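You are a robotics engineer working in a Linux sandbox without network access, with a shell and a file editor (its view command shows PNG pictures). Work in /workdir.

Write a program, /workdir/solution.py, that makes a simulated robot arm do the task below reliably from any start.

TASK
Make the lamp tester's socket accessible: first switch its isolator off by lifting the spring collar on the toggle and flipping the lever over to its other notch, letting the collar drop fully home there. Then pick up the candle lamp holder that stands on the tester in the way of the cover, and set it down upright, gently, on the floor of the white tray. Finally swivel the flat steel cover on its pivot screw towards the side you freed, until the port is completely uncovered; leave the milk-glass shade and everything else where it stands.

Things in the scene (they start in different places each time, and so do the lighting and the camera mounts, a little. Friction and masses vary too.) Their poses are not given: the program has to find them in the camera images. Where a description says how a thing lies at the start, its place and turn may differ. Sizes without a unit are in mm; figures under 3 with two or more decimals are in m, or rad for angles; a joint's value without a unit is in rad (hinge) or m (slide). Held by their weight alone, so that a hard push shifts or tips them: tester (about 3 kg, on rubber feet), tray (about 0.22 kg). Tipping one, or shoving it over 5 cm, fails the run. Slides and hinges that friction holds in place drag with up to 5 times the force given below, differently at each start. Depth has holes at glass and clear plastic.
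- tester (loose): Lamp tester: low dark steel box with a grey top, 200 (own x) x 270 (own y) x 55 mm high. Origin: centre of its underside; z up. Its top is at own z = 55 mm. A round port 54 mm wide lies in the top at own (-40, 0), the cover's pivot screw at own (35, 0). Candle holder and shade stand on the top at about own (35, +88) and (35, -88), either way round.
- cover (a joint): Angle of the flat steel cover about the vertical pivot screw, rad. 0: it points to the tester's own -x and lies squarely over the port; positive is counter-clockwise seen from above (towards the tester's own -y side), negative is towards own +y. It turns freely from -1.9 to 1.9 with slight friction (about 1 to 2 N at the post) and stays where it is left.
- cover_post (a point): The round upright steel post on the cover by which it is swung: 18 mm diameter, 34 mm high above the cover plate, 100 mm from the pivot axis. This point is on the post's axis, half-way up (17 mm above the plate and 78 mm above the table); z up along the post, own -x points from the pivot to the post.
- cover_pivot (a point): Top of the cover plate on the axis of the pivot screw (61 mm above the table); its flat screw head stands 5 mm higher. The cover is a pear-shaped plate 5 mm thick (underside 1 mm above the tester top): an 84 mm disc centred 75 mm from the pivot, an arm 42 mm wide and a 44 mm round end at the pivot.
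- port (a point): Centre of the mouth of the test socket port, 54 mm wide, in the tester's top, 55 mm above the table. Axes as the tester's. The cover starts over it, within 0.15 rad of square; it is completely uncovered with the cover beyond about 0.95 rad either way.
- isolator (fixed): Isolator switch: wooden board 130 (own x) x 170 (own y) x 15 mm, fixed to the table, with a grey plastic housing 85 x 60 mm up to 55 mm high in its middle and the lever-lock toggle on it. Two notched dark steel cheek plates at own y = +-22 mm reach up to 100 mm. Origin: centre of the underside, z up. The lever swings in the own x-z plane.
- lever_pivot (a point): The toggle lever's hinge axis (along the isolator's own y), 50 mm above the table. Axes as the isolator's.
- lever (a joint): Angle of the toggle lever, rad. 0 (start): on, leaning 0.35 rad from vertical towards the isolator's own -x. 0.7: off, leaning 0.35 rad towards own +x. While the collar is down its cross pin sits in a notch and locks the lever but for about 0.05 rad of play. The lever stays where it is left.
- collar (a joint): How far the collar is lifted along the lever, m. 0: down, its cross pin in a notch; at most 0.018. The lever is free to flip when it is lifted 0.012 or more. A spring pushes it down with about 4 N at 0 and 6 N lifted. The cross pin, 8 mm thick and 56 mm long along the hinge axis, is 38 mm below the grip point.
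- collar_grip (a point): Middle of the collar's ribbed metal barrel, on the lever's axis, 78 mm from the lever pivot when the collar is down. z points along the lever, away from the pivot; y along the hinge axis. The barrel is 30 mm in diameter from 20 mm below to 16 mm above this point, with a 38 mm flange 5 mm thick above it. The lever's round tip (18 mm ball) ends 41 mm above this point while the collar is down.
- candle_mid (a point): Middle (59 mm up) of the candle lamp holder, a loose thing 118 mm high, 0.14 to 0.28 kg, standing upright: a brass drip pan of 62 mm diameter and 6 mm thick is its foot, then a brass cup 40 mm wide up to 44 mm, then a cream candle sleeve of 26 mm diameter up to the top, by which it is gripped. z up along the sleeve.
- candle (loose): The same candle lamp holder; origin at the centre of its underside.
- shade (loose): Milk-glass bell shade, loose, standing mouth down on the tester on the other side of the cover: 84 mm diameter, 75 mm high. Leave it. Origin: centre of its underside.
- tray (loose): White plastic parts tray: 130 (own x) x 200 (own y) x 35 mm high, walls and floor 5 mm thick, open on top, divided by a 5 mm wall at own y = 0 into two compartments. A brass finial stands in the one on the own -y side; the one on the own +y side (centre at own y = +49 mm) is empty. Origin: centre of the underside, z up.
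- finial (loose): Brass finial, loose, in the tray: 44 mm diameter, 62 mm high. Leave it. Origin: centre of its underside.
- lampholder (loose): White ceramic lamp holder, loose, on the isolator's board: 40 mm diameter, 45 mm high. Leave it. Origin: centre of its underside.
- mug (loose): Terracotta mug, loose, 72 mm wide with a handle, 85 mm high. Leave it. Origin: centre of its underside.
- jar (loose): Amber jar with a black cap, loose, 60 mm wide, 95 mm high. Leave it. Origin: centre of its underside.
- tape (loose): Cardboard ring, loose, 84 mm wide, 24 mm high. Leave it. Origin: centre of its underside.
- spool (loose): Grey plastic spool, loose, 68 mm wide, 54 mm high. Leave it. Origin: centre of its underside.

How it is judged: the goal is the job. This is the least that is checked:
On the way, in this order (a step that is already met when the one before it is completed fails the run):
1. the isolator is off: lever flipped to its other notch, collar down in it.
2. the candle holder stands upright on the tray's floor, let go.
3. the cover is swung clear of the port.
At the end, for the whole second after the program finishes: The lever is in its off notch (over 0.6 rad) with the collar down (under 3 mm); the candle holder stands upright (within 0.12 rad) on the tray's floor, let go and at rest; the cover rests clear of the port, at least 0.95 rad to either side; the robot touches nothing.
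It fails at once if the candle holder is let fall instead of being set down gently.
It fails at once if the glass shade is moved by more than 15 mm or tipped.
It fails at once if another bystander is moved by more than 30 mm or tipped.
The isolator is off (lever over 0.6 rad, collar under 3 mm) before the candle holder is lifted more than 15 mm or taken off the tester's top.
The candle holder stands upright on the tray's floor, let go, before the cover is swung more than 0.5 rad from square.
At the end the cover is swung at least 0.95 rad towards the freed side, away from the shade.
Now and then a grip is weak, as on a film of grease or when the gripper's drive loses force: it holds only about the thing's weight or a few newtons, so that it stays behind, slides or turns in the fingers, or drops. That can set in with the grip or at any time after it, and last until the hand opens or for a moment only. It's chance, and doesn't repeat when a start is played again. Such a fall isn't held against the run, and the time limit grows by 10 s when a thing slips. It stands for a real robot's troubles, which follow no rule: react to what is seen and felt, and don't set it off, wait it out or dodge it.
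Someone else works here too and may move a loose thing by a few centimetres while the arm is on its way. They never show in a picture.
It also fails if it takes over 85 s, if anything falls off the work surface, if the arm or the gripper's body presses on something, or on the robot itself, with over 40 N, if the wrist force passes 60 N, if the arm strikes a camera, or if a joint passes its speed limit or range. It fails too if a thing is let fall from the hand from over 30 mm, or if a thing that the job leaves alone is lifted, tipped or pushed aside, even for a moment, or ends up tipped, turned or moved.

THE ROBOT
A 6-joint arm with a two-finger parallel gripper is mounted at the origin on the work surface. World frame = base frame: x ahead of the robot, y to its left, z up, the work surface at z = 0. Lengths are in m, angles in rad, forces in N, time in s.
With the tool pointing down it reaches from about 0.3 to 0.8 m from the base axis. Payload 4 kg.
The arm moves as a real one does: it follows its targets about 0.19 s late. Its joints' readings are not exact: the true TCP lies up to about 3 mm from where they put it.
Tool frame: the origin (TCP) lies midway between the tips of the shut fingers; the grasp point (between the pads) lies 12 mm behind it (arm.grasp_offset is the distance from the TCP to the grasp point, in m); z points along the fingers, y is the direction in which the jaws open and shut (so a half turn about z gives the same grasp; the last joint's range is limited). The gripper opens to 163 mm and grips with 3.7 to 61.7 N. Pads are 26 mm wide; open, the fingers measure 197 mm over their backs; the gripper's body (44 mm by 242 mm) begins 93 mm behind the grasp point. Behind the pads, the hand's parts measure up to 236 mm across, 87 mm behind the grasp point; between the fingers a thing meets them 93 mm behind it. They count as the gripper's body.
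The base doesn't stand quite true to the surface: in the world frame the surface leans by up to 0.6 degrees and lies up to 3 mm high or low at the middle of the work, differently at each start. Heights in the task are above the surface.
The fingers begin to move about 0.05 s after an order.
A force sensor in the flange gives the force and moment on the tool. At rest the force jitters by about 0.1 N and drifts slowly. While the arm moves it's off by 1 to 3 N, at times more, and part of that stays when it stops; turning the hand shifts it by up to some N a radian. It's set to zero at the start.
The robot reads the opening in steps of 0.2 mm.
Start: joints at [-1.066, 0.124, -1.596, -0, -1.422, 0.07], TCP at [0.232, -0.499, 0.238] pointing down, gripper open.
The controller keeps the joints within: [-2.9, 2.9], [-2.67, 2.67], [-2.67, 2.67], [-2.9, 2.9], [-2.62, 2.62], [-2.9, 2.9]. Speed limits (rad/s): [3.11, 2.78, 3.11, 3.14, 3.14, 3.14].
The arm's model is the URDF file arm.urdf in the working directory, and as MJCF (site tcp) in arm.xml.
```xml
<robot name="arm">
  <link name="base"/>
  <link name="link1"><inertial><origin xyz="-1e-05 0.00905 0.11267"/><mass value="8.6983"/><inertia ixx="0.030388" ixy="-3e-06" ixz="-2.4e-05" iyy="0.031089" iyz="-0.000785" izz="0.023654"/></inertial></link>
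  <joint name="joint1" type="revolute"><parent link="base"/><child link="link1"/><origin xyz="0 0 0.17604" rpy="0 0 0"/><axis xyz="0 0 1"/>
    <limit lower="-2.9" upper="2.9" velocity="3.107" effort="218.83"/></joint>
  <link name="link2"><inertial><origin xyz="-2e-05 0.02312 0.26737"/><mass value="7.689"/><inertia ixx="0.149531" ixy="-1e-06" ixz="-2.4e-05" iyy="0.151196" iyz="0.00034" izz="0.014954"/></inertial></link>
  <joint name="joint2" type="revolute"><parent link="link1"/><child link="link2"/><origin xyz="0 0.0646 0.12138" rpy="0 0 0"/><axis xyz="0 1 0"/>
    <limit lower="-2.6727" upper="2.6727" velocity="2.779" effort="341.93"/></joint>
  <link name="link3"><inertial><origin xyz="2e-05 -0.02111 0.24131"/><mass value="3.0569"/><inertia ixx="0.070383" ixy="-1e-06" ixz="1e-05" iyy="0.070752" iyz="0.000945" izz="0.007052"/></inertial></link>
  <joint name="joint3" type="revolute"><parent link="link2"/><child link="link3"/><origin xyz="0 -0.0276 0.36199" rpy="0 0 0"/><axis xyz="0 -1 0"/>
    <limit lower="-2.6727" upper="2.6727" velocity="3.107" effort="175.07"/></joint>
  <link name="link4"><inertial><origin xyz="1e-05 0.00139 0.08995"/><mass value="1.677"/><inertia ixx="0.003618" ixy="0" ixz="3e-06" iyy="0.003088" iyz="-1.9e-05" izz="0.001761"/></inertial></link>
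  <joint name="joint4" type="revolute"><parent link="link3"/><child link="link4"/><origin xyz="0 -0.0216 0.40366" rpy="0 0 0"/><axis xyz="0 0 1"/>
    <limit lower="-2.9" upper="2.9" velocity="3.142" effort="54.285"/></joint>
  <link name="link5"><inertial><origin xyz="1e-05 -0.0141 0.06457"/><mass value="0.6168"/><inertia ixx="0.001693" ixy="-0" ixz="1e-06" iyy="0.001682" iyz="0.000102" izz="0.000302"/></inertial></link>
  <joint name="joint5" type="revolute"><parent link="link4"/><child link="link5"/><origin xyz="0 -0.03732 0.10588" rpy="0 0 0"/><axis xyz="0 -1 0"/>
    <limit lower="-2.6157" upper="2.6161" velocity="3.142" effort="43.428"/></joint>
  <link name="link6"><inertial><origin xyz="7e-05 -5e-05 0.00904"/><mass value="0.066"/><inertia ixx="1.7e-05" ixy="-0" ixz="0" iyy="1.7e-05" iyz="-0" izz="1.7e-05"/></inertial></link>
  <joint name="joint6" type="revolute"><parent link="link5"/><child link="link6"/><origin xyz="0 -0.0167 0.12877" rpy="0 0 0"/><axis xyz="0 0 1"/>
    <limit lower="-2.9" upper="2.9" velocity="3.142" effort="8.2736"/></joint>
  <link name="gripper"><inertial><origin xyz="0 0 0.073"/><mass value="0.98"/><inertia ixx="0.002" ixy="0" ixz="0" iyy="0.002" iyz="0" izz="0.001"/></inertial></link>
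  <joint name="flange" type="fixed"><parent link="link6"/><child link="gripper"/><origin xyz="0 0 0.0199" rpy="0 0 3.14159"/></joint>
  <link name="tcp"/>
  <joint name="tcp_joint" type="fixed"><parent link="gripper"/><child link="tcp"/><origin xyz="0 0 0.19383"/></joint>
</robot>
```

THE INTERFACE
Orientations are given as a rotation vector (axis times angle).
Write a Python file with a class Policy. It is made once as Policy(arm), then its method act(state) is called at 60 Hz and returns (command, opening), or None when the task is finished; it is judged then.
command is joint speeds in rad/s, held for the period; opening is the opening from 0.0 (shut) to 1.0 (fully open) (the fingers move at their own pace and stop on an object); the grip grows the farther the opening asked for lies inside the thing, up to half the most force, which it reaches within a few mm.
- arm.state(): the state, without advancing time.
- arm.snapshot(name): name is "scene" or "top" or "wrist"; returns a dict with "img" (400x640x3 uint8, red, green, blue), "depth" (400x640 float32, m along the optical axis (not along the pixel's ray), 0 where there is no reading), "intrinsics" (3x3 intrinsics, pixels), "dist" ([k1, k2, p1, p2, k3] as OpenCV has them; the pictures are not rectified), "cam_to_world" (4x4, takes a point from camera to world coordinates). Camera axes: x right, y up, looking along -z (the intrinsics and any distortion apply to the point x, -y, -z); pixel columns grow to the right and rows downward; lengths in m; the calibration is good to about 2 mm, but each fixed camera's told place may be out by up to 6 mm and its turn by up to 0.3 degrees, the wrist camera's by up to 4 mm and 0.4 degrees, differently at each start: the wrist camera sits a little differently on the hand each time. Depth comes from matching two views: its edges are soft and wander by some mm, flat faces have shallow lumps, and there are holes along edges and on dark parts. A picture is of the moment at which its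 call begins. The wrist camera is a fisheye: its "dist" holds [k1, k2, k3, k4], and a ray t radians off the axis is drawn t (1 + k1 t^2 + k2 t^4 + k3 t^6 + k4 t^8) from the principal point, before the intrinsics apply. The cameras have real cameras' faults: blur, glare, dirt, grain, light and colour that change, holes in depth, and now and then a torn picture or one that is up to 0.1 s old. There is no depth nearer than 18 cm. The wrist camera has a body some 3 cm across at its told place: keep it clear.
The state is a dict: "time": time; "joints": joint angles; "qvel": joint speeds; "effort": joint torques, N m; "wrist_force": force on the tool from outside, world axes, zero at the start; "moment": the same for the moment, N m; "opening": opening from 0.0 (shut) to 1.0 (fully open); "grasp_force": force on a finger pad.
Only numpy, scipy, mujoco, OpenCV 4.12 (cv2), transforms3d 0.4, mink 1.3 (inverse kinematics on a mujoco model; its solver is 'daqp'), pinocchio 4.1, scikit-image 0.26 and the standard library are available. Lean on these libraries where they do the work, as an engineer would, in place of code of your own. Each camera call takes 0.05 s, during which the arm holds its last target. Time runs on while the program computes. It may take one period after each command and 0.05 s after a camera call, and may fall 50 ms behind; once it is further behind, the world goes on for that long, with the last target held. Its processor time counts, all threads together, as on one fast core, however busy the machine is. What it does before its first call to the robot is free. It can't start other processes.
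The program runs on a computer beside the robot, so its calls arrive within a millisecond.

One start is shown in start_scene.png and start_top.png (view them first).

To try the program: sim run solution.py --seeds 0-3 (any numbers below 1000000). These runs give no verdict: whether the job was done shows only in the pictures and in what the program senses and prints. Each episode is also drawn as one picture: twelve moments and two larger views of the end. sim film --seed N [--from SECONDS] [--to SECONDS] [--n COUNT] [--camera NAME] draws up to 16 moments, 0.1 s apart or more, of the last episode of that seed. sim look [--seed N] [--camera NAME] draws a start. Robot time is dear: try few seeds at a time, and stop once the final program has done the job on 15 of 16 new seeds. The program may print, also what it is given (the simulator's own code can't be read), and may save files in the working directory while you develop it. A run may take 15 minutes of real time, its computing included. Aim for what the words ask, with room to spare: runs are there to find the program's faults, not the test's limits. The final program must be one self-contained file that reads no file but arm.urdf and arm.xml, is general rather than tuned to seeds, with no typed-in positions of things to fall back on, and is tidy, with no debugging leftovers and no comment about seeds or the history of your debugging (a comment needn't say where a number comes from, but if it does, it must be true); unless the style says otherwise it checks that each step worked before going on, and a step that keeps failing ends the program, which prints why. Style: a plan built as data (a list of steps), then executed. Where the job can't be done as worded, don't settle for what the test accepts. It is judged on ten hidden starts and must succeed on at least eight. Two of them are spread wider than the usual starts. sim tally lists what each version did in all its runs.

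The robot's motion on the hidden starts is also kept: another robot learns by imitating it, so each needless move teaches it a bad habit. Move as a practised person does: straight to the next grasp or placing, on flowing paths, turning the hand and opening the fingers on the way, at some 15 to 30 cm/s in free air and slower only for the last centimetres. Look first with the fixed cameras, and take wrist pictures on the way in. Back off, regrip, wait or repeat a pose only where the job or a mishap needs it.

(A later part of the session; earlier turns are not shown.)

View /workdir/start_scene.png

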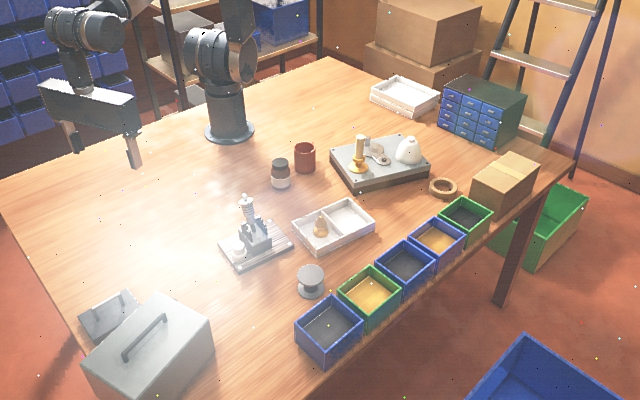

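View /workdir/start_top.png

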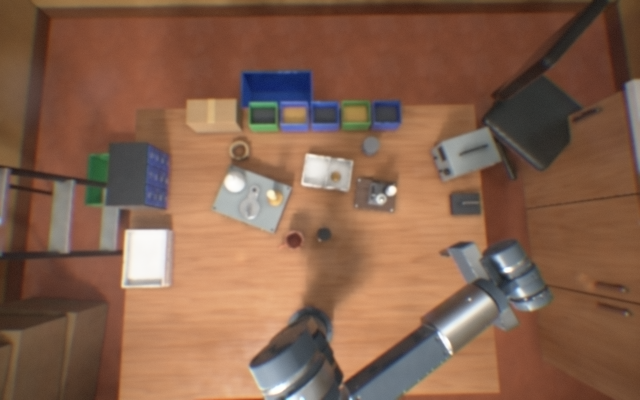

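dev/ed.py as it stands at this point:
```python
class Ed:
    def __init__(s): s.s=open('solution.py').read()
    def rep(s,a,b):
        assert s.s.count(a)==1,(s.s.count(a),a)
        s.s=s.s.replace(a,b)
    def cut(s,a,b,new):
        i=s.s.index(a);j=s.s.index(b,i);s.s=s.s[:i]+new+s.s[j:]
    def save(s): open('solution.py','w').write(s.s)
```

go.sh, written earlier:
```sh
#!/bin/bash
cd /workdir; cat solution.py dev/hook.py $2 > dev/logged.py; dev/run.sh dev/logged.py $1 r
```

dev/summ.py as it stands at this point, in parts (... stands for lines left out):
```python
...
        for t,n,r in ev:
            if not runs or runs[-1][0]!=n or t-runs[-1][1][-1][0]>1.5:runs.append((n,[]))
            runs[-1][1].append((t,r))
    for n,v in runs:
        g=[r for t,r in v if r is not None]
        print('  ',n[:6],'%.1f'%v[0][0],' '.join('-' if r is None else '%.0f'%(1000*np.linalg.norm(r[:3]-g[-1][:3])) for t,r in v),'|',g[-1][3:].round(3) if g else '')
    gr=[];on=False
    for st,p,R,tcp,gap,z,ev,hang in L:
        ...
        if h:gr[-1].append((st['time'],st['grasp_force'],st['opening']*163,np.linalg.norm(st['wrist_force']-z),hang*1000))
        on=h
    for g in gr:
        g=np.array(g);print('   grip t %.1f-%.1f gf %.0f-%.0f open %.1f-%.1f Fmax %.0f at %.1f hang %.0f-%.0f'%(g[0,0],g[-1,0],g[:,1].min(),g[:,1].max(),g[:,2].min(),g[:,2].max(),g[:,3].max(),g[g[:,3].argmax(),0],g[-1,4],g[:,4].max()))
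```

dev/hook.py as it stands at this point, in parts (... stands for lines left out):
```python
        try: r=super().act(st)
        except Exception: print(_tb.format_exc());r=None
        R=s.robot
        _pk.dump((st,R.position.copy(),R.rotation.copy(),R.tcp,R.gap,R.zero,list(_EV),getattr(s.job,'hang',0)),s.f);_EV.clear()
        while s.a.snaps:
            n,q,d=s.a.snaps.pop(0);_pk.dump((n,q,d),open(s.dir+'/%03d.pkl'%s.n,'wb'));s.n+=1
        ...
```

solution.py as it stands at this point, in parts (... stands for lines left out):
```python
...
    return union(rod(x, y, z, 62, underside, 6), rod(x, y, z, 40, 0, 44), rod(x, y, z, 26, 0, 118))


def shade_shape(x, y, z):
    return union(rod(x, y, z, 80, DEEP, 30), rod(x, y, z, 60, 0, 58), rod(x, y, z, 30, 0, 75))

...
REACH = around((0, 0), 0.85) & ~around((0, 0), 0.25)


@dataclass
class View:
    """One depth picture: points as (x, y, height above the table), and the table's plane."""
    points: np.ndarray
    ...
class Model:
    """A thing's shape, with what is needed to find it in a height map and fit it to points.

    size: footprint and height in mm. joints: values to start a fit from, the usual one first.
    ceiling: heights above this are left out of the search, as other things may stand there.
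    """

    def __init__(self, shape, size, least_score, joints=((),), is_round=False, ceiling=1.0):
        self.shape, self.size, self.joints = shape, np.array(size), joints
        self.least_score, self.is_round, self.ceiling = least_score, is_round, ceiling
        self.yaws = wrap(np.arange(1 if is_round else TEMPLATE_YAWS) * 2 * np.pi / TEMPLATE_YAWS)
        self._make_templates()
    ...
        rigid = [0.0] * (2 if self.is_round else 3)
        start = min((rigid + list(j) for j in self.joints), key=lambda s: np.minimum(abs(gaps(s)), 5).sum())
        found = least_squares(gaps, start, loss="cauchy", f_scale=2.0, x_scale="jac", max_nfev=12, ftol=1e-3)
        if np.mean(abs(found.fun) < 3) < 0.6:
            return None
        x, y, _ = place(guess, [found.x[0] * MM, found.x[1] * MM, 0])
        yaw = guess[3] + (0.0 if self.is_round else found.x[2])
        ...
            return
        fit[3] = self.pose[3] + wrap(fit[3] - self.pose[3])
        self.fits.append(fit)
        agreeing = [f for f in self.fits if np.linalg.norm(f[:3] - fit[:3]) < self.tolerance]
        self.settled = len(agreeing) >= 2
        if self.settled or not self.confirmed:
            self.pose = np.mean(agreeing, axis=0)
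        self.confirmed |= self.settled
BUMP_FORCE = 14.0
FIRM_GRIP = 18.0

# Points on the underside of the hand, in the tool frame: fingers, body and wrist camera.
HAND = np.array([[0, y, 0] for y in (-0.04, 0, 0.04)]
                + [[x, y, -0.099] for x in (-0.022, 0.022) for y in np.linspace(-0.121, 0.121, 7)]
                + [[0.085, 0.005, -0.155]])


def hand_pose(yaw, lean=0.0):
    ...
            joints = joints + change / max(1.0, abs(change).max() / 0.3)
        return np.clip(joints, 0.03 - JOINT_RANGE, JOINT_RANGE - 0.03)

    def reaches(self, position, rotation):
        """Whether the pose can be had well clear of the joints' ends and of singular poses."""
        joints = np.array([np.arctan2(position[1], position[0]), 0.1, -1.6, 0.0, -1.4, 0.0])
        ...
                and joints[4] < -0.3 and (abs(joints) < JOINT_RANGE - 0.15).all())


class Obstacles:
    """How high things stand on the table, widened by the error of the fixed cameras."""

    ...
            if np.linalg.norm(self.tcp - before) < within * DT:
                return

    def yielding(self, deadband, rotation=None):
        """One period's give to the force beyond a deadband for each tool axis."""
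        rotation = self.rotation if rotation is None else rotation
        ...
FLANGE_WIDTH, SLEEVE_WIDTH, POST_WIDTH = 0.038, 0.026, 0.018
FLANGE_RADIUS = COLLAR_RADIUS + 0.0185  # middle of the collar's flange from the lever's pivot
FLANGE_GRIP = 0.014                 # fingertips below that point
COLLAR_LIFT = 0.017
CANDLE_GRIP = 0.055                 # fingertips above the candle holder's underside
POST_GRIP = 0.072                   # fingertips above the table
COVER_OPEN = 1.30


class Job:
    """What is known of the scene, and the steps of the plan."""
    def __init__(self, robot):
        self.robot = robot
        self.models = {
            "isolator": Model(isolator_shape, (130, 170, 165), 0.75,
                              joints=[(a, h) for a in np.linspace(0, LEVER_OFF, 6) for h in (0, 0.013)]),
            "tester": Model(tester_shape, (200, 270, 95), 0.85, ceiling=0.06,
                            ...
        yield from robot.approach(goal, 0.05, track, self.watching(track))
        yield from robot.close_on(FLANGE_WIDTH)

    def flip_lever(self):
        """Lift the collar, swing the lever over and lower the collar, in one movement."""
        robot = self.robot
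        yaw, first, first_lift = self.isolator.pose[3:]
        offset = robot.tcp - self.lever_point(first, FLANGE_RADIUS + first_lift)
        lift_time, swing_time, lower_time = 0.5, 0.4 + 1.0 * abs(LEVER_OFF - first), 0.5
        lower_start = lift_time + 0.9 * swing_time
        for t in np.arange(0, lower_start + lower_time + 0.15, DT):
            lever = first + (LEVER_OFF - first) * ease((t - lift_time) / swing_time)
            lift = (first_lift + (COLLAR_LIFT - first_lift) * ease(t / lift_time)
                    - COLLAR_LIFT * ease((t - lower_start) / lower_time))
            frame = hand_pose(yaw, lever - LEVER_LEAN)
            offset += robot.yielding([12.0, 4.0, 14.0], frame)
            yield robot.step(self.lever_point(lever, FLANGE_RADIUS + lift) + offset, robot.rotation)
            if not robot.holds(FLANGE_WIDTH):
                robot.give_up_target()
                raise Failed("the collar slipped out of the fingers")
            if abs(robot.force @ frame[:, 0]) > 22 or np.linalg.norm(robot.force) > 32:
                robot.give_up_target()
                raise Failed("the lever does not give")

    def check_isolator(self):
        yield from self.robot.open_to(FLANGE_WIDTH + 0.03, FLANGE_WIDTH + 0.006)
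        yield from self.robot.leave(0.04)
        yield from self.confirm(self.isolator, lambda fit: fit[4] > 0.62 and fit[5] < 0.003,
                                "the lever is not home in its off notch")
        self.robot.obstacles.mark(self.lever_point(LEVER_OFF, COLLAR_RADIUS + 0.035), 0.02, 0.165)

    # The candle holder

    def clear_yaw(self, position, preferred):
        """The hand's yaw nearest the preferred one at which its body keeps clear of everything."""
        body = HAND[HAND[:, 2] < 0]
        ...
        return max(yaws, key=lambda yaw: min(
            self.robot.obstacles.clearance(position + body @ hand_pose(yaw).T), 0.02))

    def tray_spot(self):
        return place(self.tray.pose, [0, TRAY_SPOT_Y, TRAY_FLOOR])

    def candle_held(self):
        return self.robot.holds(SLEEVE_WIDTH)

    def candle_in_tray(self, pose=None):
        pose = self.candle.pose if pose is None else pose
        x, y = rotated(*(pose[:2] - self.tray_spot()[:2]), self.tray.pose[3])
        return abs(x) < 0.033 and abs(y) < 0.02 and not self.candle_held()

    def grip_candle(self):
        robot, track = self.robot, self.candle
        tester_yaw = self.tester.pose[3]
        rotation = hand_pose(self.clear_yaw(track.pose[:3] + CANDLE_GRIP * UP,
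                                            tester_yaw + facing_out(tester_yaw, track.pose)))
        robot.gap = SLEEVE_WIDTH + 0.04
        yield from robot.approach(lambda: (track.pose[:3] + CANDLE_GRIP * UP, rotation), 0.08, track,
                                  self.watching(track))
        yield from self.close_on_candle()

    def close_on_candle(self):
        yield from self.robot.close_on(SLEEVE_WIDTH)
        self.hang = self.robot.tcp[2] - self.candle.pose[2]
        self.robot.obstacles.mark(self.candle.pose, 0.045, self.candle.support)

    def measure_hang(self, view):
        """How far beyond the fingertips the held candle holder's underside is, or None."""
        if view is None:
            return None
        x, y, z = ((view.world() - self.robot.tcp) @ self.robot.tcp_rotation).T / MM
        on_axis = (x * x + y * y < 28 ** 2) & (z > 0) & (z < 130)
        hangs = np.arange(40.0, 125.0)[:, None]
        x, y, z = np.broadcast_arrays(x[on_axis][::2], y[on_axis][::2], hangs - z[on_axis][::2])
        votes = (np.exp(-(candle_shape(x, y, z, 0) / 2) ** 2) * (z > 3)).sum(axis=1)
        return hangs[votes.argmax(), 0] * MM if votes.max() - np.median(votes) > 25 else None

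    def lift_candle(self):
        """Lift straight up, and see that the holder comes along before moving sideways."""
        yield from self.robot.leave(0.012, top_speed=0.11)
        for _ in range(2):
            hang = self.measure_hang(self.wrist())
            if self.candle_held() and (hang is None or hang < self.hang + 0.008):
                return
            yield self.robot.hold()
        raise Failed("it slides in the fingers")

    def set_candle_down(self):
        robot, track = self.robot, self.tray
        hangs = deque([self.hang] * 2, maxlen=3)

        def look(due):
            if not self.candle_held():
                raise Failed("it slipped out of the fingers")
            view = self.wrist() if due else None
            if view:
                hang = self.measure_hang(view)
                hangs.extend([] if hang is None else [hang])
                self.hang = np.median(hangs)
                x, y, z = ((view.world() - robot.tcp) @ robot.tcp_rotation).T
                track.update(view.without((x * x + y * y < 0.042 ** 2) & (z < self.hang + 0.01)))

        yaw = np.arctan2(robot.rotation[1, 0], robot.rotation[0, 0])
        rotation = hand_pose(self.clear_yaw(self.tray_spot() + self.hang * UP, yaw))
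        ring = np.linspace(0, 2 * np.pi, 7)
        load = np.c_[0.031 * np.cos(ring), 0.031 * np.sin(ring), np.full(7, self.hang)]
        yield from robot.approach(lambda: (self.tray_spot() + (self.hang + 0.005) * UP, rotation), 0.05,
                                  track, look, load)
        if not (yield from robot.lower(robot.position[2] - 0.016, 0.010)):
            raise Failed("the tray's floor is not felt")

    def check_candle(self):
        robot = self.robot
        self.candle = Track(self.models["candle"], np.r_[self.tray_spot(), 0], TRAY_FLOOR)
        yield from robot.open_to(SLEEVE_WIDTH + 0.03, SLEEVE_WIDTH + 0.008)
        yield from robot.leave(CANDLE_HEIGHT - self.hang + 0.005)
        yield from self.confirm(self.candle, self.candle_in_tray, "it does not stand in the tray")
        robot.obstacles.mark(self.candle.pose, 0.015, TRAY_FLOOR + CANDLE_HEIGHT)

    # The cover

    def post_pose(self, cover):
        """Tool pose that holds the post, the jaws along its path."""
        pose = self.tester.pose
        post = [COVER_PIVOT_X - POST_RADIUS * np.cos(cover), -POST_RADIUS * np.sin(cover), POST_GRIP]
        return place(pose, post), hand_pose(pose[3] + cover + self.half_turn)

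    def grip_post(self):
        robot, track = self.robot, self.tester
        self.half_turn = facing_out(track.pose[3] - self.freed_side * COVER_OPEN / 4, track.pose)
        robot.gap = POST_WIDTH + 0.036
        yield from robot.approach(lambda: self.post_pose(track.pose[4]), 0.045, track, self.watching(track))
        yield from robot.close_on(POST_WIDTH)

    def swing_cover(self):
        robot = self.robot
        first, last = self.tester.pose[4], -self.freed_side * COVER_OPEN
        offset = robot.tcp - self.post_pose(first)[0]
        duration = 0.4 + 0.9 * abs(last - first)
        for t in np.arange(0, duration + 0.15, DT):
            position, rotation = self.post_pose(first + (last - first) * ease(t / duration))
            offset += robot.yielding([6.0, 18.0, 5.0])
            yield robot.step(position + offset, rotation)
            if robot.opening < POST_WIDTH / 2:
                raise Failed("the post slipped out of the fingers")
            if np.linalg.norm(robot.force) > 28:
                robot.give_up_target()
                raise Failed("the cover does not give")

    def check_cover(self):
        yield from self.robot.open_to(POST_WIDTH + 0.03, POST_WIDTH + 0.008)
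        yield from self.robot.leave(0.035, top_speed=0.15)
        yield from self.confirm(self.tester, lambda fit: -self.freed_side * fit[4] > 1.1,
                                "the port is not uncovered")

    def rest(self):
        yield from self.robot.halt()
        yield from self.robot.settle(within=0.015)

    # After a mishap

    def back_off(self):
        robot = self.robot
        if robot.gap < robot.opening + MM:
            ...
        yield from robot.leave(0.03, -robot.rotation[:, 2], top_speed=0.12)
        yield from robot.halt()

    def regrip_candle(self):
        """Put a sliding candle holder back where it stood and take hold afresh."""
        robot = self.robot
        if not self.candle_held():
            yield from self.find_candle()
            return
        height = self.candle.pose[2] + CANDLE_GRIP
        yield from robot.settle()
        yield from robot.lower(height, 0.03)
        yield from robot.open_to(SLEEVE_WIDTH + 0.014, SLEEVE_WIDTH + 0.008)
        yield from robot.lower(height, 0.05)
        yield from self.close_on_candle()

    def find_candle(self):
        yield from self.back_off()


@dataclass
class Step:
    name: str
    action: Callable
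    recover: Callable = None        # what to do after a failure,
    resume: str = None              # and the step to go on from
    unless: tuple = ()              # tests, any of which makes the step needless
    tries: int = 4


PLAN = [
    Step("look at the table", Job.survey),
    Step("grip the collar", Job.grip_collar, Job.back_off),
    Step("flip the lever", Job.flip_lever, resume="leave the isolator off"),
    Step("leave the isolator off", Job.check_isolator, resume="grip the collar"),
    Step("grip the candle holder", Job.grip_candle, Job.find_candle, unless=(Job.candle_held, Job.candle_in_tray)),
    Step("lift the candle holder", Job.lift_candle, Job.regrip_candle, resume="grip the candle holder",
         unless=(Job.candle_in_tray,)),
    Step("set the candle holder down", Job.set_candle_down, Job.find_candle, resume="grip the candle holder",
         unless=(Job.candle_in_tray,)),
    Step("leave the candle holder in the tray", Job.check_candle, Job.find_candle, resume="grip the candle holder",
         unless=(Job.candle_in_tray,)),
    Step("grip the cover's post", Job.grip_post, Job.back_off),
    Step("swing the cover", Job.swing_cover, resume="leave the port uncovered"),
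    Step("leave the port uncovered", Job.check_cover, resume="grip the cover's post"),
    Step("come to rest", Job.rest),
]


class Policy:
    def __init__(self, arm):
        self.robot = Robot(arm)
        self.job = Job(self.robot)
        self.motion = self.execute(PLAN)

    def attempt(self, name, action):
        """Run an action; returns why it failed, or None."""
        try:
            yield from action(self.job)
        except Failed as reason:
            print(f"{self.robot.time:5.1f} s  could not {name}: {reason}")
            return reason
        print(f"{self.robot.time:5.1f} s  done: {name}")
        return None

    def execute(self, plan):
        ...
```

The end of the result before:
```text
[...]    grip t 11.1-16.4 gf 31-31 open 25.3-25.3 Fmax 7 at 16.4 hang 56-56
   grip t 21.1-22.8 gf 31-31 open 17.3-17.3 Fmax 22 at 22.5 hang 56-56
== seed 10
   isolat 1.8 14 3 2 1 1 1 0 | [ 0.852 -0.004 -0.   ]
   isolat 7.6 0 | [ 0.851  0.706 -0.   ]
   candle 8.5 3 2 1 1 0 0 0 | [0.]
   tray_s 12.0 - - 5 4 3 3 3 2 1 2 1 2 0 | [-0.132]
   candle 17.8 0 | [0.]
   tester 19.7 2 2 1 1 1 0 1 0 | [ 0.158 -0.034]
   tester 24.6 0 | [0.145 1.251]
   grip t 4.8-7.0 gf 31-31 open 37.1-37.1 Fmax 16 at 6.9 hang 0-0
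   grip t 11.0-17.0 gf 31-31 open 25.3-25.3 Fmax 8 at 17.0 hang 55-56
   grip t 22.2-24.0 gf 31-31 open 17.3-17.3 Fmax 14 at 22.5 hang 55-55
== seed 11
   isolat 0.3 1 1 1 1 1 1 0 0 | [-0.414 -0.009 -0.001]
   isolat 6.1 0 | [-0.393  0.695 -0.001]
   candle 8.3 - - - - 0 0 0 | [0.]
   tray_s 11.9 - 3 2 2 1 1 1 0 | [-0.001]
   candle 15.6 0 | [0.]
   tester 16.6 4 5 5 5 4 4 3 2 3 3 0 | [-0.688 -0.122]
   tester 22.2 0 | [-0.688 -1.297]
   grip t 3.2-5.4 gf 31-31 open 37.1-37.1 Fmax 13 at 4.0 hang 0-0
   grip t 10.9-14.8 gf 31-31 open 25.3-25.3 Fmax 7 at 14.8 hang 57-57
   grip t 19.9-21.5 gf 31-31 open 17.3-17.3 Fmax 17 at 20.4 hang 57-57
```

```bash
cd /workdir; cat > dev/e2.py <<'E'
from ed import *
e=Ed()
# shapes
e.rep('''def shade_shape(''','''def fallen_candle_shape(x, y, z, dip, middle):
    """The holder on its side: the sleeve dips towards +x, the axis is `middle` high at x = 0."""
    along, across = rotated(x, z - middle / MM, -dip)
    return candle_shape(across, y, along + CANDLE_HEIGHT / MM / 2, 0)


def shade_shape(''')
e.rep('''    size: footprint and height in mm. joints: values to start a fit from, the usual one first.
    ceiling: heights above this are left out of the search, as other things may stand there.
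''','''    size: footprint and height in mm. least_score: the poorest match that counts as the thing.
    crown: a fit counts only if it has points above this height in mm.
    joints: values to start a fit from, the usual one first.
    ceiling: heights above this are left out of the search, as other things may stand there.
''')
e.rep("def __init__(self, shape, size, least_score, joints","def __init__(self, shape, size, least_score, crown, joints")
e.rep("self.least_score, self.is_round, self.ceiling = least_score, is_round, ceiling","self.least_score, self.crown, self.is_round, self.ceiling = least_score, crown, is_round, ceiling")
e.rep("""        if np.mean(abs(found.fun) < 3) < 0.6:
""","""        on_shape = abs(found.fun) < 3
        if on_shape.mean() < 0.6 or np.sum(on_shape & (height > self.crown)) < 8:
""")
e.rep("""        agreeing = [f for f in self.fits if np.linalg.norm(f[:3] - fit[:3]) < self.tolerance]
""","""        agreeing = [f for f in self.fits
                    if np.linalg.norm(f[:3] - fit[:3]) < self.tolerance and abs(f - fit).max() < 0.08]
""")
e.rep('''fingers, body and wrist camera.
HAND = np.array([[0, y, 0] for y in (-0.04, 0, 0.04)]
                + [[x, y, -0.099] for x in (-0.022, 0.022) for y in np.linspace(-0.121, 0.121, 7)]
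                + [[0.085, 0.005, -0.155]])
''','''body, camera, wrist and fingers.
HAND_BODY = np.array([[x, y, -0.099] for x in (-0.022, 0.022) for y in np.linspace(-0.121, 0.121, 7)]
                     + [[0.093, 0.005, -0.158]] + [[x, 0, z] for x in (-0.06, 0.06) for z in (-0.22, -0.32)])
HAND = np.vstack([HAND_BODY, [[0, y, 0] for y in (-0.04, 0, 0.04)]])
''')
e.cut("    def reaches(","class Obstacles",'''    def reaches(self, joints, position, rotation):
        """Whether the arm gets from these joints to the pose well clear of joint ends and singular poses."""
        start, turned = self.forward(joints)
        turning = Rotation.from_matrix(rotation @ turned.T).as_rotvec()
        for u in np.linspace(0.1, 1, 10):
            joints = self.inverse(joints, start + u * (position - start),
                                  Rotation.from_rotvec(u * turning).as_matrix() @ turned, rounds=3)
            if joints[2] > -0.35 or joints[4] > -0.25 or (abs(joints) > JOINT_RANGE - 0.1).any():
                return False
        return np.linalg.norm(self.forward(joints)[0] - position) < 2 * MM


''')
e.rep('''    def yielding(''','''    def best_of(self, poses):
        """The first of these tool poses within reach at which the hand's body has room to spare,
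        or else the one with most room."""
        best, most = None, -0.01
        for position, rotation in poses:
            room = min(self.obstacles.clearance(position + HAND_BODY @ rotation.T), 0.015)
            if room > most and self.kinematics.reaches(self.joints, position, rotation):
                best, most = (position, rotation), room
        if best is None:
            raise Failed("the hand cannot get there")
        return best

    def yielding(''')
e.cut('''            "isolator": Model(''','''        }

    # Looking''','''            "isolator": Model(isolator_shape, (130, 170, 165), 0.75, 125,
                              joints=[(a, h) for a in np.linspace(0, LEVER_OFF, 6) for h in (0, 0.013)]),
            "tester": Model(tester_shape, (200, 270, 95), 0.85, 59, ceiling=0.06,
                            joints=[(a,) for a in sorted(np.arange(-12, 13) * 0.15, key=abs)]),
            "tray": Model(tray_shape, (130, 200, 50), 0.65, 20),
            "shade": Model(shade_shape, (84, 84, 75), 0.75, 30, is_round=True),
            "candle": Model(candle_shape, (62, 62, 118), 0.75, 55, is_round=True),
            "fallen candle": Model(fallen_candle_shape, (124, 62, 62), 0.6, 25,
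                                   joints=[(0.16, 0.022), (0.0, 0.031), (0.3, 0.031), (-0.2, 0.042)]),
''')
e.rep('''        }

    # Looking''','''        }
        self.isolator = self.tester = self.tray = self.candle = None     # a Track each
        self.freed_side = 0         # the tester's own y side on which the candle holder stood
        self.half_turn = 0.0        # of the hand on the cover's post
        self.foot = self.down = None    # the held candle holder's underside and axis, in the tool frame
        self.placed = False

    # Looking''')
e.cut('''    def flip_lever(''','''    def check_isolator''','''    def flip_lever(self):
        """Lift the collar, swing the lever over once it is free, and lower the collar, in one movement."""
        robot = self.robot
        yaw, first, first_lift = self.isolator.pose[3:]
        start, rotation = robot.tcp, robot.rotation
        offset = start - self.lever_point(first, FLANGE_RADIUS + first_lift)

        def move(lever, lift):
            frame = hand_pose(yaw, lever - LEVER_LEAN)
            offset[:] += robot.yielding([12.0, 4.0, 14.0], frame)
            if not robot.holds(FLANGE_WIDTH):
                robot.give_up_target()
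                raise Failed("the collar slipped out of the fingers")
            if abs(robot.force @ frame[:, 0]) > 22 or np.linalg.norm(robot.force) > 32:
                robot.give_up_target()
                raise Failed("the lever does not give")
            return robot.step(self.lever_point(lever, FLANGE_RADIUS + lift) + offset, rotation)

        along = -hand_pose(yaw, first - LEVER_LEAN)[:, 2]
        for t in np.arange(0, 1.2, DT):
            yield move(first, first_lift + (COLLAR_LIFT - first_lift) * ease(t / 0.45))
            if t > 0.45 and first_lift + (robot.tcp - start) @ along > COLLAR_NEARLY_FREE:
                break
        swing_time, lower_time = 0.4 + abs(LEVER_OFF - first), 0.5
        for t in np.arange(0, 0.9 * swing_time + lower_time + 0.15, DT):
            yield move(first + (LEVER_OFF - first) * ease(t / swing_time),
                       COLLAR_LIFT * (1 - ease((t - 0.9 * swing_time) / lower_time)))

''')
e.rep("COLLAR_LIFT = 0.017\n","COLLAR_LIFT = 0.018\nCOLLAR_NEARLY_FREE = 0.010          # the arm is late, so it rises further before it starts to swing\n")
e.rep("POST_GRIP =","FALLEN_GRIP = 0.082                 # middle of the pads along a fallen holder, from its underside\nPOST_GRIP =")
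e.cut("    def clear_yaw(","    # The cover\n",'''    def tray_spot(self):
        return place(self.tray.pose, [0, TRAY_SPOT_Y, TRAY_FLOOR])

    def in_tray(self, pose):
        x, y = rotated(*(pose[:2] - self.tray_spot()[:2]), self.tray.pose[3])
        return abs(x) < 0.033 and abs(y) < 0.02

    def candle_held(self):
        return self.robot.holds(SLEEVE_WIDTH)

    def candle_placed(self):
        return self.placed

    def candle_axis(self):
        """Where the candle holder's underside is, and the direction from there to its top."""
        pose = self.candle.pose
        if self.candle.model.is_round:
            return pose[:3], UP
        yaw, dip, middle = pose[3:]
        axis = turn("z", yaw) @ turn("y", dip)[:, 0]
        return pose[:3] + middle * UP - CANDLE_HEIGHT / 2 * axis, axis

    def candle_grips(self):
        """Ways to hold the sleeve, the best first, as functions that give the tool's pose. A fallen
        holder is taken slantwise from its top end, so that the hand can turn it upright."""
        track = self.candle

        def standing(yaw):
            return lambda: (track.pose[:3] + CANDLE_GRIP * UP, hand_pose(yaw))

        def fallen(lean, half_turn):
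            def grip():
                foot, axis = self.candle_axis()
                rotation = hand_pose(track.pose[3], lean) @ turn("z", half_turn)
                tips = foot + FALLEN_GRIP * axis + self.robot.arm.grasp_offset * rotation[:, 2]
                tips[2] = max(tips[2], track.pose[2] + 0.013 * np.sin(lean) + 0.005)
                return tips, rotation
            return grip

        if track.model.is_round:
            yaw = self.tester.pose[3] + facing_out(self.tester.pose[3], track.pose)
            return [standing(yaw + change) for change in YAW_CHANGES]
        outward = facing_out(track.pose[3], track.pose)
        return [fallen(lean, outward + extra) for lean in (0.8, 0.65, 0.5, 0.35, 0.2) for extra in (0, np.pi)]

    def grip_candle(self):
        robot = self.robot
        grip = robot.best_of(self.candle_grips())
        robot.gap = SLEEVE_WIDTH + 0.04
        yield from robot.approach(grip, 0.08, self.candle, self.watching(self.candle))
        yield from self.close_on_candle()

    def close_on_candle(self):
        robot = self.robot
        yield from robot.close_on(SLEEVE_WIDTH)
        foot, axis = self.candle_axis()
        self.foot = (foot - robot.tcp) @ robot.tcp_rotation * [1, 0, 1]     # the jaws have centred it
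        self.down = -axis @ robot.tcp_rotation * [1, 0, 1]
        robot.obstacles.mark(self.candle.pose, 0.045, self.candle.support)

    def about_held_candle(self, view):
        """Each point's distance from the held holder's axis and height above its underside."""
        points = (view.world() - self.robot.tcp) @ self.robot.tcp_rotation - self.foot
        height = -points @ self.down
        return np.linalg.norm(points + height[:, None] * self.down, axis=1), height

    def slide(self, view):
        """How far the held holder has slid out of the fingers since the grip, or None if unseen."""
        if view is None:
            return None
        radius, height = self.about_held_candle(view)
        near = np.flatnonzero((radius < 0.028) & (height > -0.075) & (height < 0.055))[::2]
        slides = np.arange(-15.0, 70.0)
        radius, height = np.broadcast_arrays(radius[near] / MM, height[near] / MM + slides[:, None])
        votes = (np.exp(-(candle_shape(radius, 0, height, 0) / 2) ** 2) * (height > 3)).sum(axis=1)
        return slides[votes.argmax()] * MM if votes.max() - np.median(votes) > 25 else None

    def lift_candle(self):
        """Lift straight up, and see that the holder comes along before moving sideways."""
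        yield from self.robot.leave(0.012, top_speed=0.11)
        for _ in range(2):
            slide = self.slide(self.wrist())
            if self.candle_held() and (slide is None or slide < 0.008):
                return
            yield self.robot.hold()
        raise Failed("it slides in the fingers")

    def set_candle_down(self):
        robot = self.robot
        slides = deque([0.0, 0.0], maxlen=3)

        def look(due):
            if not self.candle_held():
                raise Failed("it slipped out of the fingers")
            view = self.wrist() if due else None
            if view:
                slide = self.slide(view)
                if slide is not None:
                    slides.append(slide)
                radius, height = self.about_held_candle(view)
                self.tray.update(view.without((radius < 0.042) & (height > -np.median(slides) - 0.01)))

        def over_spot(rotation):
            return lambda: (self.tray_spot() + (0.005 + np.median(slides)) * UP - rotation @ self.foot, rotation)

        upright = Rotation.align_vectors([-UP], [robot.rotation @ self.down])[0].as_matrix() @ robot.rotation
        goal = robot.best_of([over_spot(turn("z", change) @ upright) for change in YAW_CHANGES])
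        rim = [np.cos(a) * np.cross(self.down, [0, 1, 0]) + [0, np.sin(a), 0] for a in np.arange(6) * np.pi / 3]
        yield from robot.approach(goal, 0.05, self.tray, look, load=self.foot + 0.031 * np.array(rim), back=UP)
        if not (yield from robot.lower(robot.position[2] - 0.016, 0.010)):
            raise Failed("the tray's floor is not felt")

    def check_candle(self):
        robot, spot = self.robot, self.tray_spot()
        self.candle = Track(self.models["candle"], np.r_[spot, 0], TRAY_FLOOR)
        yield from robot.open_to(SLEEVE_WIDTH + 0.03, SLEEVE_WIDTH + 0.008)
        yield from robot.leave(max(spot[2] + CANDLE_HEIGHT + 0.005 - robot.tcp[2], 0.02))
        yield from self.confirm(self.candle, self.in_tray, "it is not seen standing in the tray")
        robot.obstacles.mark(spot, 0.015, TRAY_FLOOR + CANDLE_HEIGHT)
        self.placed = True

''')
e.cut("    def best_of(","    def yielding(",'''    def best_of(self, goals):
        """The first of these goals within reach at which the hand's body has room to spare,
        or else the one with most room."""
        best, most = None, -0.015
        for goal in goals:
            position, rotation = goal()
            room = min(self.obstacles.clearance(position + HAND_BODY @ rotation.T), 0.015)
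            if room > most and self.kinematics.reaches(self.joints, position, rotation):
                best, most = goal, room
        if best is None:
            raise Failed("the hand cannot get there")
        return best

''')
e.rep("COVER_OPEN = 1.30\n","COVER_OPEN = 1.30\nYAW_CHANGES = sorted(np.arange(-20, 21) * 0.15, key=abs)\n")
e.cut("    def regrip_candle(","@dataclass\nclass Step",'''    def regrip_candle(self):
        """Put a sliding candle holder back where it stood and take hold afresh."""
        robot = self.robot
        if not self.candle_held():
            yield from self.look_again()
            return
        height = self.candle_axis()[0][2] - (robot.rotation @ self.foot)[2] - 0.002
        yield from robot.settle()
        yield from robot.lower(height, 0.025)
        yield from robot.open_to(SLEEVE_WIDTH + 0.016, SLEEVE_WIDTH + 0.01)
        yield from robot.lower(height, 0.05)
        yield from self.close_on_candle()

    def look_again(self):
        """Raise the hand and search anew: for the tray if the holder is held, else for the holder."""
        robot = self.robot
        yield from robot.halt()
        held = self.candle_held()
        if not held:
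            yield from robot.open_to(0.07, 0.04)
        yield from robot.leave(BELOW_ARM - 0.035 - robot.tcp[2])
        yield from robot.halt()
        yield from robot.settle()
        if held:
            self.find_tray(self.heights("top", "scene"))
        else:
            self.find_candle(self.heights("wrist", "top", "scene"))

    def find_tray(self, heights):
        model = self.models["tray"]
        score, pose = model.search(heights, REACH & ~around(self.tester.pose, 0.13) & ~around(self.isolator.pose, 0.13))
        if score < model.least_score:
            raise Failed("the tray is not to be seen")
        self.tray = Track(model, pose, tolerance=0.007)

    def find_candle(self, heights):
        """Find the holder, standing or fallen, among what was not there before."""
        obstacles = self.robot.obstacles
        obstacles.mark(self.candle.pose, 0.045, self.candle.support)
        ground = np.zeros(GRID, np.float32)
        for track, height in ((self.tray, TRAY_FLOOR), (self.tester, TESTER_TOP)):
            x, y = rotated(GRID_X - track.pose[0], GRID_Y - track.pose[1], track.pose[3])
            ground[(abs(x) < track.model.size[0] / 2 * MM) & (abs(y) < track.model.size[1] / 2 * MM)] = height
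        new = heights > obstacles.wide + 0.012
        region = ndimage.binary_dilation(new, iterations=6) & REACH
        if not region.any():
            raise Failed("the candle holder is not to be seen")
        others = ndimage.binary_dilation(obstacles.heights > ground + 0.012, iterations=2) & ~new
        above = np.where(others, np.nan, heights - ground)
        score, pose, model = max(((*model.search(above, region), model)
                                  for model in (self.models["candle"], self.models["fallen candle"])),
                                 key=lambda match: match[0])
        if score < 0.55:
            raise Failed("the candle holder is not to be seen")
        pose[2] = ground[cell_of(*pose[:2])]
        self.candle = Track(model, pose, pose[2])
        self.placed = model.is_round and self.in_tray(pose)
        obstacles.mark(pose, 0.015, pose[2] + model.size[2] * MM)


''')
e.s=e.s.replace("Job.find_candle","Job.look_again").replace("Job.candle_in_tray","Job.candle_placed")
e.save()
E
python dev/e2.py; sed -i "s/getattr(s.job,'hang',0)/_SL[0]/" dev/hook.py; cat >> dev/hook.py <<'E'
_SL=[0];_sl=Job.slide
def _s(self,v):
    r=_sl(self,v);_SL[0]=-.099 if r is None else r;return r
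Job.slide=_s
_sv=Job.survey
def _survey(self):
    yield from _sv(self)
    for n in 'isolator','tester','tray','candle':_EV.append((0,'S_'+n,getattr(self,n).pose.copy()))
PLAN[0].action=_survey
_fc=Job.find_candle
def _f(self,h):
    np.savez(_POL.dir+'/h%d.npz'%_POL.n,h=h,o=self.robot.obstacles.heights);_fc(self,h);print('   found',self.candle.model.shape.__name__,self.candle.pose)
Job.find_candle=_f
E
python - <<'E'
s=open('/workdir/dev/summ.py').read()
s=s.replace("    for n,v in runs:\n","    S={n[2:5]:v[0][1] for n,v in runs if n[:2]=='S_'}\n    for n,v in runs:\n        if n[:2]=='S_':continue\n")
s=s.replace("if g else '')","if g else '','vs survey %.0f'%(1000*np.linalg.norm(g[-1][:2]-S[n[:3]][:2])) if g and n[:3] in S else '')")
s=s.replace("g[-1,4],g[:,4].max()","g[:,4].min(),g[:,4].max()")
open('/workdir/dev/summ.py','w').write(s)
E
cat > dev/drop.py <<'E'

# fault injection: lose the candle once, part way through the carry
_act=Policy.act;_D={'t0':None,'done':False}
def _a(s,st):
    r=_act(s,st)
    if r is None: return r
    if _D['t0'] is None and s.job.foot is not None: _D['t0']=st['time']
    if _D['t0'] is not None and DELAY<st['time']-_D['t0']<DELAY+.3: return r[0],.2
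    return r
Policy.act=_a
DELAY=1.45
E
time dev/go.sh 12-15 dev/drop.py
```

```text
seed 12: ran (14.82 s, 0.63 s of it while the program computed)
  peaks (forces smoothed over 0.04 s; joint_speed as a share of its limit): {'wrist_N': 19.3, 'joint_speed': 0.2}
  printed:
      0.0 s  done: look at the table
      5.0 s  done: grip the collar
      7.1 s  done: flip the lever
      7.8 s  done: leave the isolator off
     11.1 s  done: grip the candle holder
     11.5 s  done: lift the candle holder
     12.7 s  could not set the candle holder down: it slipped out of the fingers
       found fallen_candle_shape [ 0.708  -0.12    0.      1.1781  0.16    0.022 ]
     13.4 s  done: recover
    Traceback (most recent call last):
      File "/workdir/dev/logged.py", line 1166, in act
        try: r=super().act(st)
               ~~~~~~~~~~~^^^^
      File "/workdir/dev/logged.py", line 1145, in act
        speeds = next(self.motion, None)
      File "/workdir/dev/logged.py", line 1131, in execute
        reason = yield from self.attempt(step.name, step.action)
                 ^^^^^^^^^^^^^^^^^^^^^^^^^^^^^^^^^^^^^^^^^^^^^^^
      File "/workdir/dev/logged.py", line 1115, in attempt
        yield from action(self.job)
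      File "/workdir/dev/logged.py", line 894, in grip_candle
        grip = robot.best_of(self.candle_grips())
      File "/workdir/dev/logged.py", line 581, in best_of
        position, rotation = goal()
                             ~~~~^^
      File "/workdir/dev/logged.py", line 881, in grip
        tips = foot + FALLEN_GRIP * axis + self.robot.arm.grasp_offset * rotation[:, 2]
                                           ^^^^^^^^^^^^^^^^^^^^^^^^^^^
    AttributeError: '_Arm' object has no attribute 'grasp_offset'
seed 13: ran (29.01 s, 0.34 s of it while the program computed)
  peaks (forces smoothed over 0.04 s; joint_speed as a share of its limit): {'wrist_N': 12.55, 'joint_speed': 0.42}
  printed:
      0.0 s  done: look at the table
      4.5 s  done: grip the collar
      6.6 s  done: flip the lever
      7.3 s  done: leave the isolator off
     10.5 s  done: grip the candle holder
     10.9 s  done: lift the candle holder
     12.1 s  could not set the candle holder down: it slipped out of the fingers
       found candle_shape [ 0.522 -0.168  0.055  0.   ]
     12.8 s  done: recover
     15.2 s  done: grip the candle holder
     15.6 s  done: lift the candle holder
     20.1 s  done: set the candle holder down
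     20.9 s  done: leave the candle holder in the tray
     25.0 s  done: grip the cover's post
     26.6 s  done: swing the cover
     27.3 s  done: leave the port uncovered
     27.7 s  done: come to rest
seed 14: ran (13.57 s, 0.68 s of it while the program computed)
  peaks (forces smoothed over 0.04 s; joint_speed as a share of its limit): {'wrist_N': 11.78, 'joint_speed': 0.23}
  printed:
      0.0 s  done: look at the table
      3.6 s  done: grip the collar
      5.8 s  done: flip the lever
      6.4 s  done: leave the isolator off
      9.7 s  done: grip the candle holder
     10.1 s  done: lift the candle holder
     11.3 s  could not set the candle holder down: it slipped out of the fingers
       found fallen_candle_shape [0.66   0.3    0.     0.6545 0.16   0.022 ]
     12.0 s  done: recover
    Traceback (most recent call last):
      File "/workdir/dev/logged.py", line 1166, in act
        try: r=super().act(st)
               ~~~~~~~~~~~^^^^
      File "/workdir/dev/logged.py", line 1145, in act
        speeds = next(self.motion, None)
      File "/workdir/dev/logged.py", line 1131, in execute
        reason = yield from self.attempt(step.name, step.action)
                 ^^^^^^^^^^^^^^^^^^^^^^^^^^^^^^^^^^^^^^^^^^^^^^^
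      File "/workdir/dev/logged.py", line 1115, in attempt
        yield from action(self.job)
      File "/workdir/dev/logged.py", line 894, in grip_candle
        grip = robot.best_of(self.candle_grips())
      File "/workdir/dev/logged.py", line 581, in best_of
        position, rotation = goal()
                             ~~~~^^
      File "/workdir/dev/logged.py", line 881, in grip
        tips = foot + FALLEN_GRIP * axis + self.robot.arm.grasp_offset * rotation[:, 2]
                                           ^^^^^^^^^^^^^^^^^^^^^^^^^^^
    AttributeError: '_Arm' object has no attribute 'grasp_offset'
seed 15: ran (18.4 s, 0.28 s of it while the program computed)
  peaks (forces smoothed over 0.04 s; joint_speed as a share of its limit): {'wrist_N': 17.26, 'joint_speed': 0.27}
  printed:
      0.0 s  done: look at the table
      3.8 s  done: grip the collar
      6.0 s  done: flip the lever
      6.7 s  done: leave the isolator off
     10.9 s  done: grip the candle holder
     11.3 s  done: lift the candle holder
     12.6 s  could not set the candle holder down: it slipped out of the fingers
     14.0 s  could not recover: the tray is not to be seen
     16.9 s  could not grip the candle holder: the wrist camera cannot make it out
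       found fallen_candle_shape [ 0.48   -0.072   0.005  -1.4399  0.16    0.022 ]
     16.9 s  done: recover
    Traceback (most recent call last):
      File "/workdir/dev/logged.py", line 1166, in act
        try: r=super().act(st)
               ~~~~~~~~~~~^^^^
      File "/workdir/dev/logged.py", line 1145, in act
        speeds = next(self.motion, None)
      File "/workdir/dev/logged.py", line 1131, in execute
        reason = yield from self.attempt(step.name, step.action)
                 ^^^^^^^^^^^^^^^^^^^^^^^^^^^^^^^^^^^^^^^^^^^^^^^
      File "/workdir/dev/logged.py", line 1115, in attempt
        yield from action(self.job)
      File "/workdir/dev/logged.py", line 894, in grip_candle
        grip = robot.best_of(self.candle_grips())
      File "/workdir/dev/logged.py", line 581, in best_of
        position, rotation = goal()
                             ~~~~^^
      File "/workdir/dev/logged.py", line 881, in grip
        tips = foot + FALLEN_GRIP * axis + self.robot.arm.grasp_offset * rotation[:, 2]
                                           ^^^^^^^^^^^^^^^^^^^^^^^^^^^
    AttributeError: '_Arm' object has no attribute 'grasp_offset'
seed 12 drawn, picture: /workdir/pics/film_33_12.png
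seed 13 drawn, picture: /workdir/pics/film_33_13.png
seed 14 drawn, picture: /workdir/pics/film_33_14.png
seed 15 drawn, picture: /workdir/pics/film_33_15.png
4 run

real	1m48.240s
user	0m0.094s
sys	0m0.064s
```

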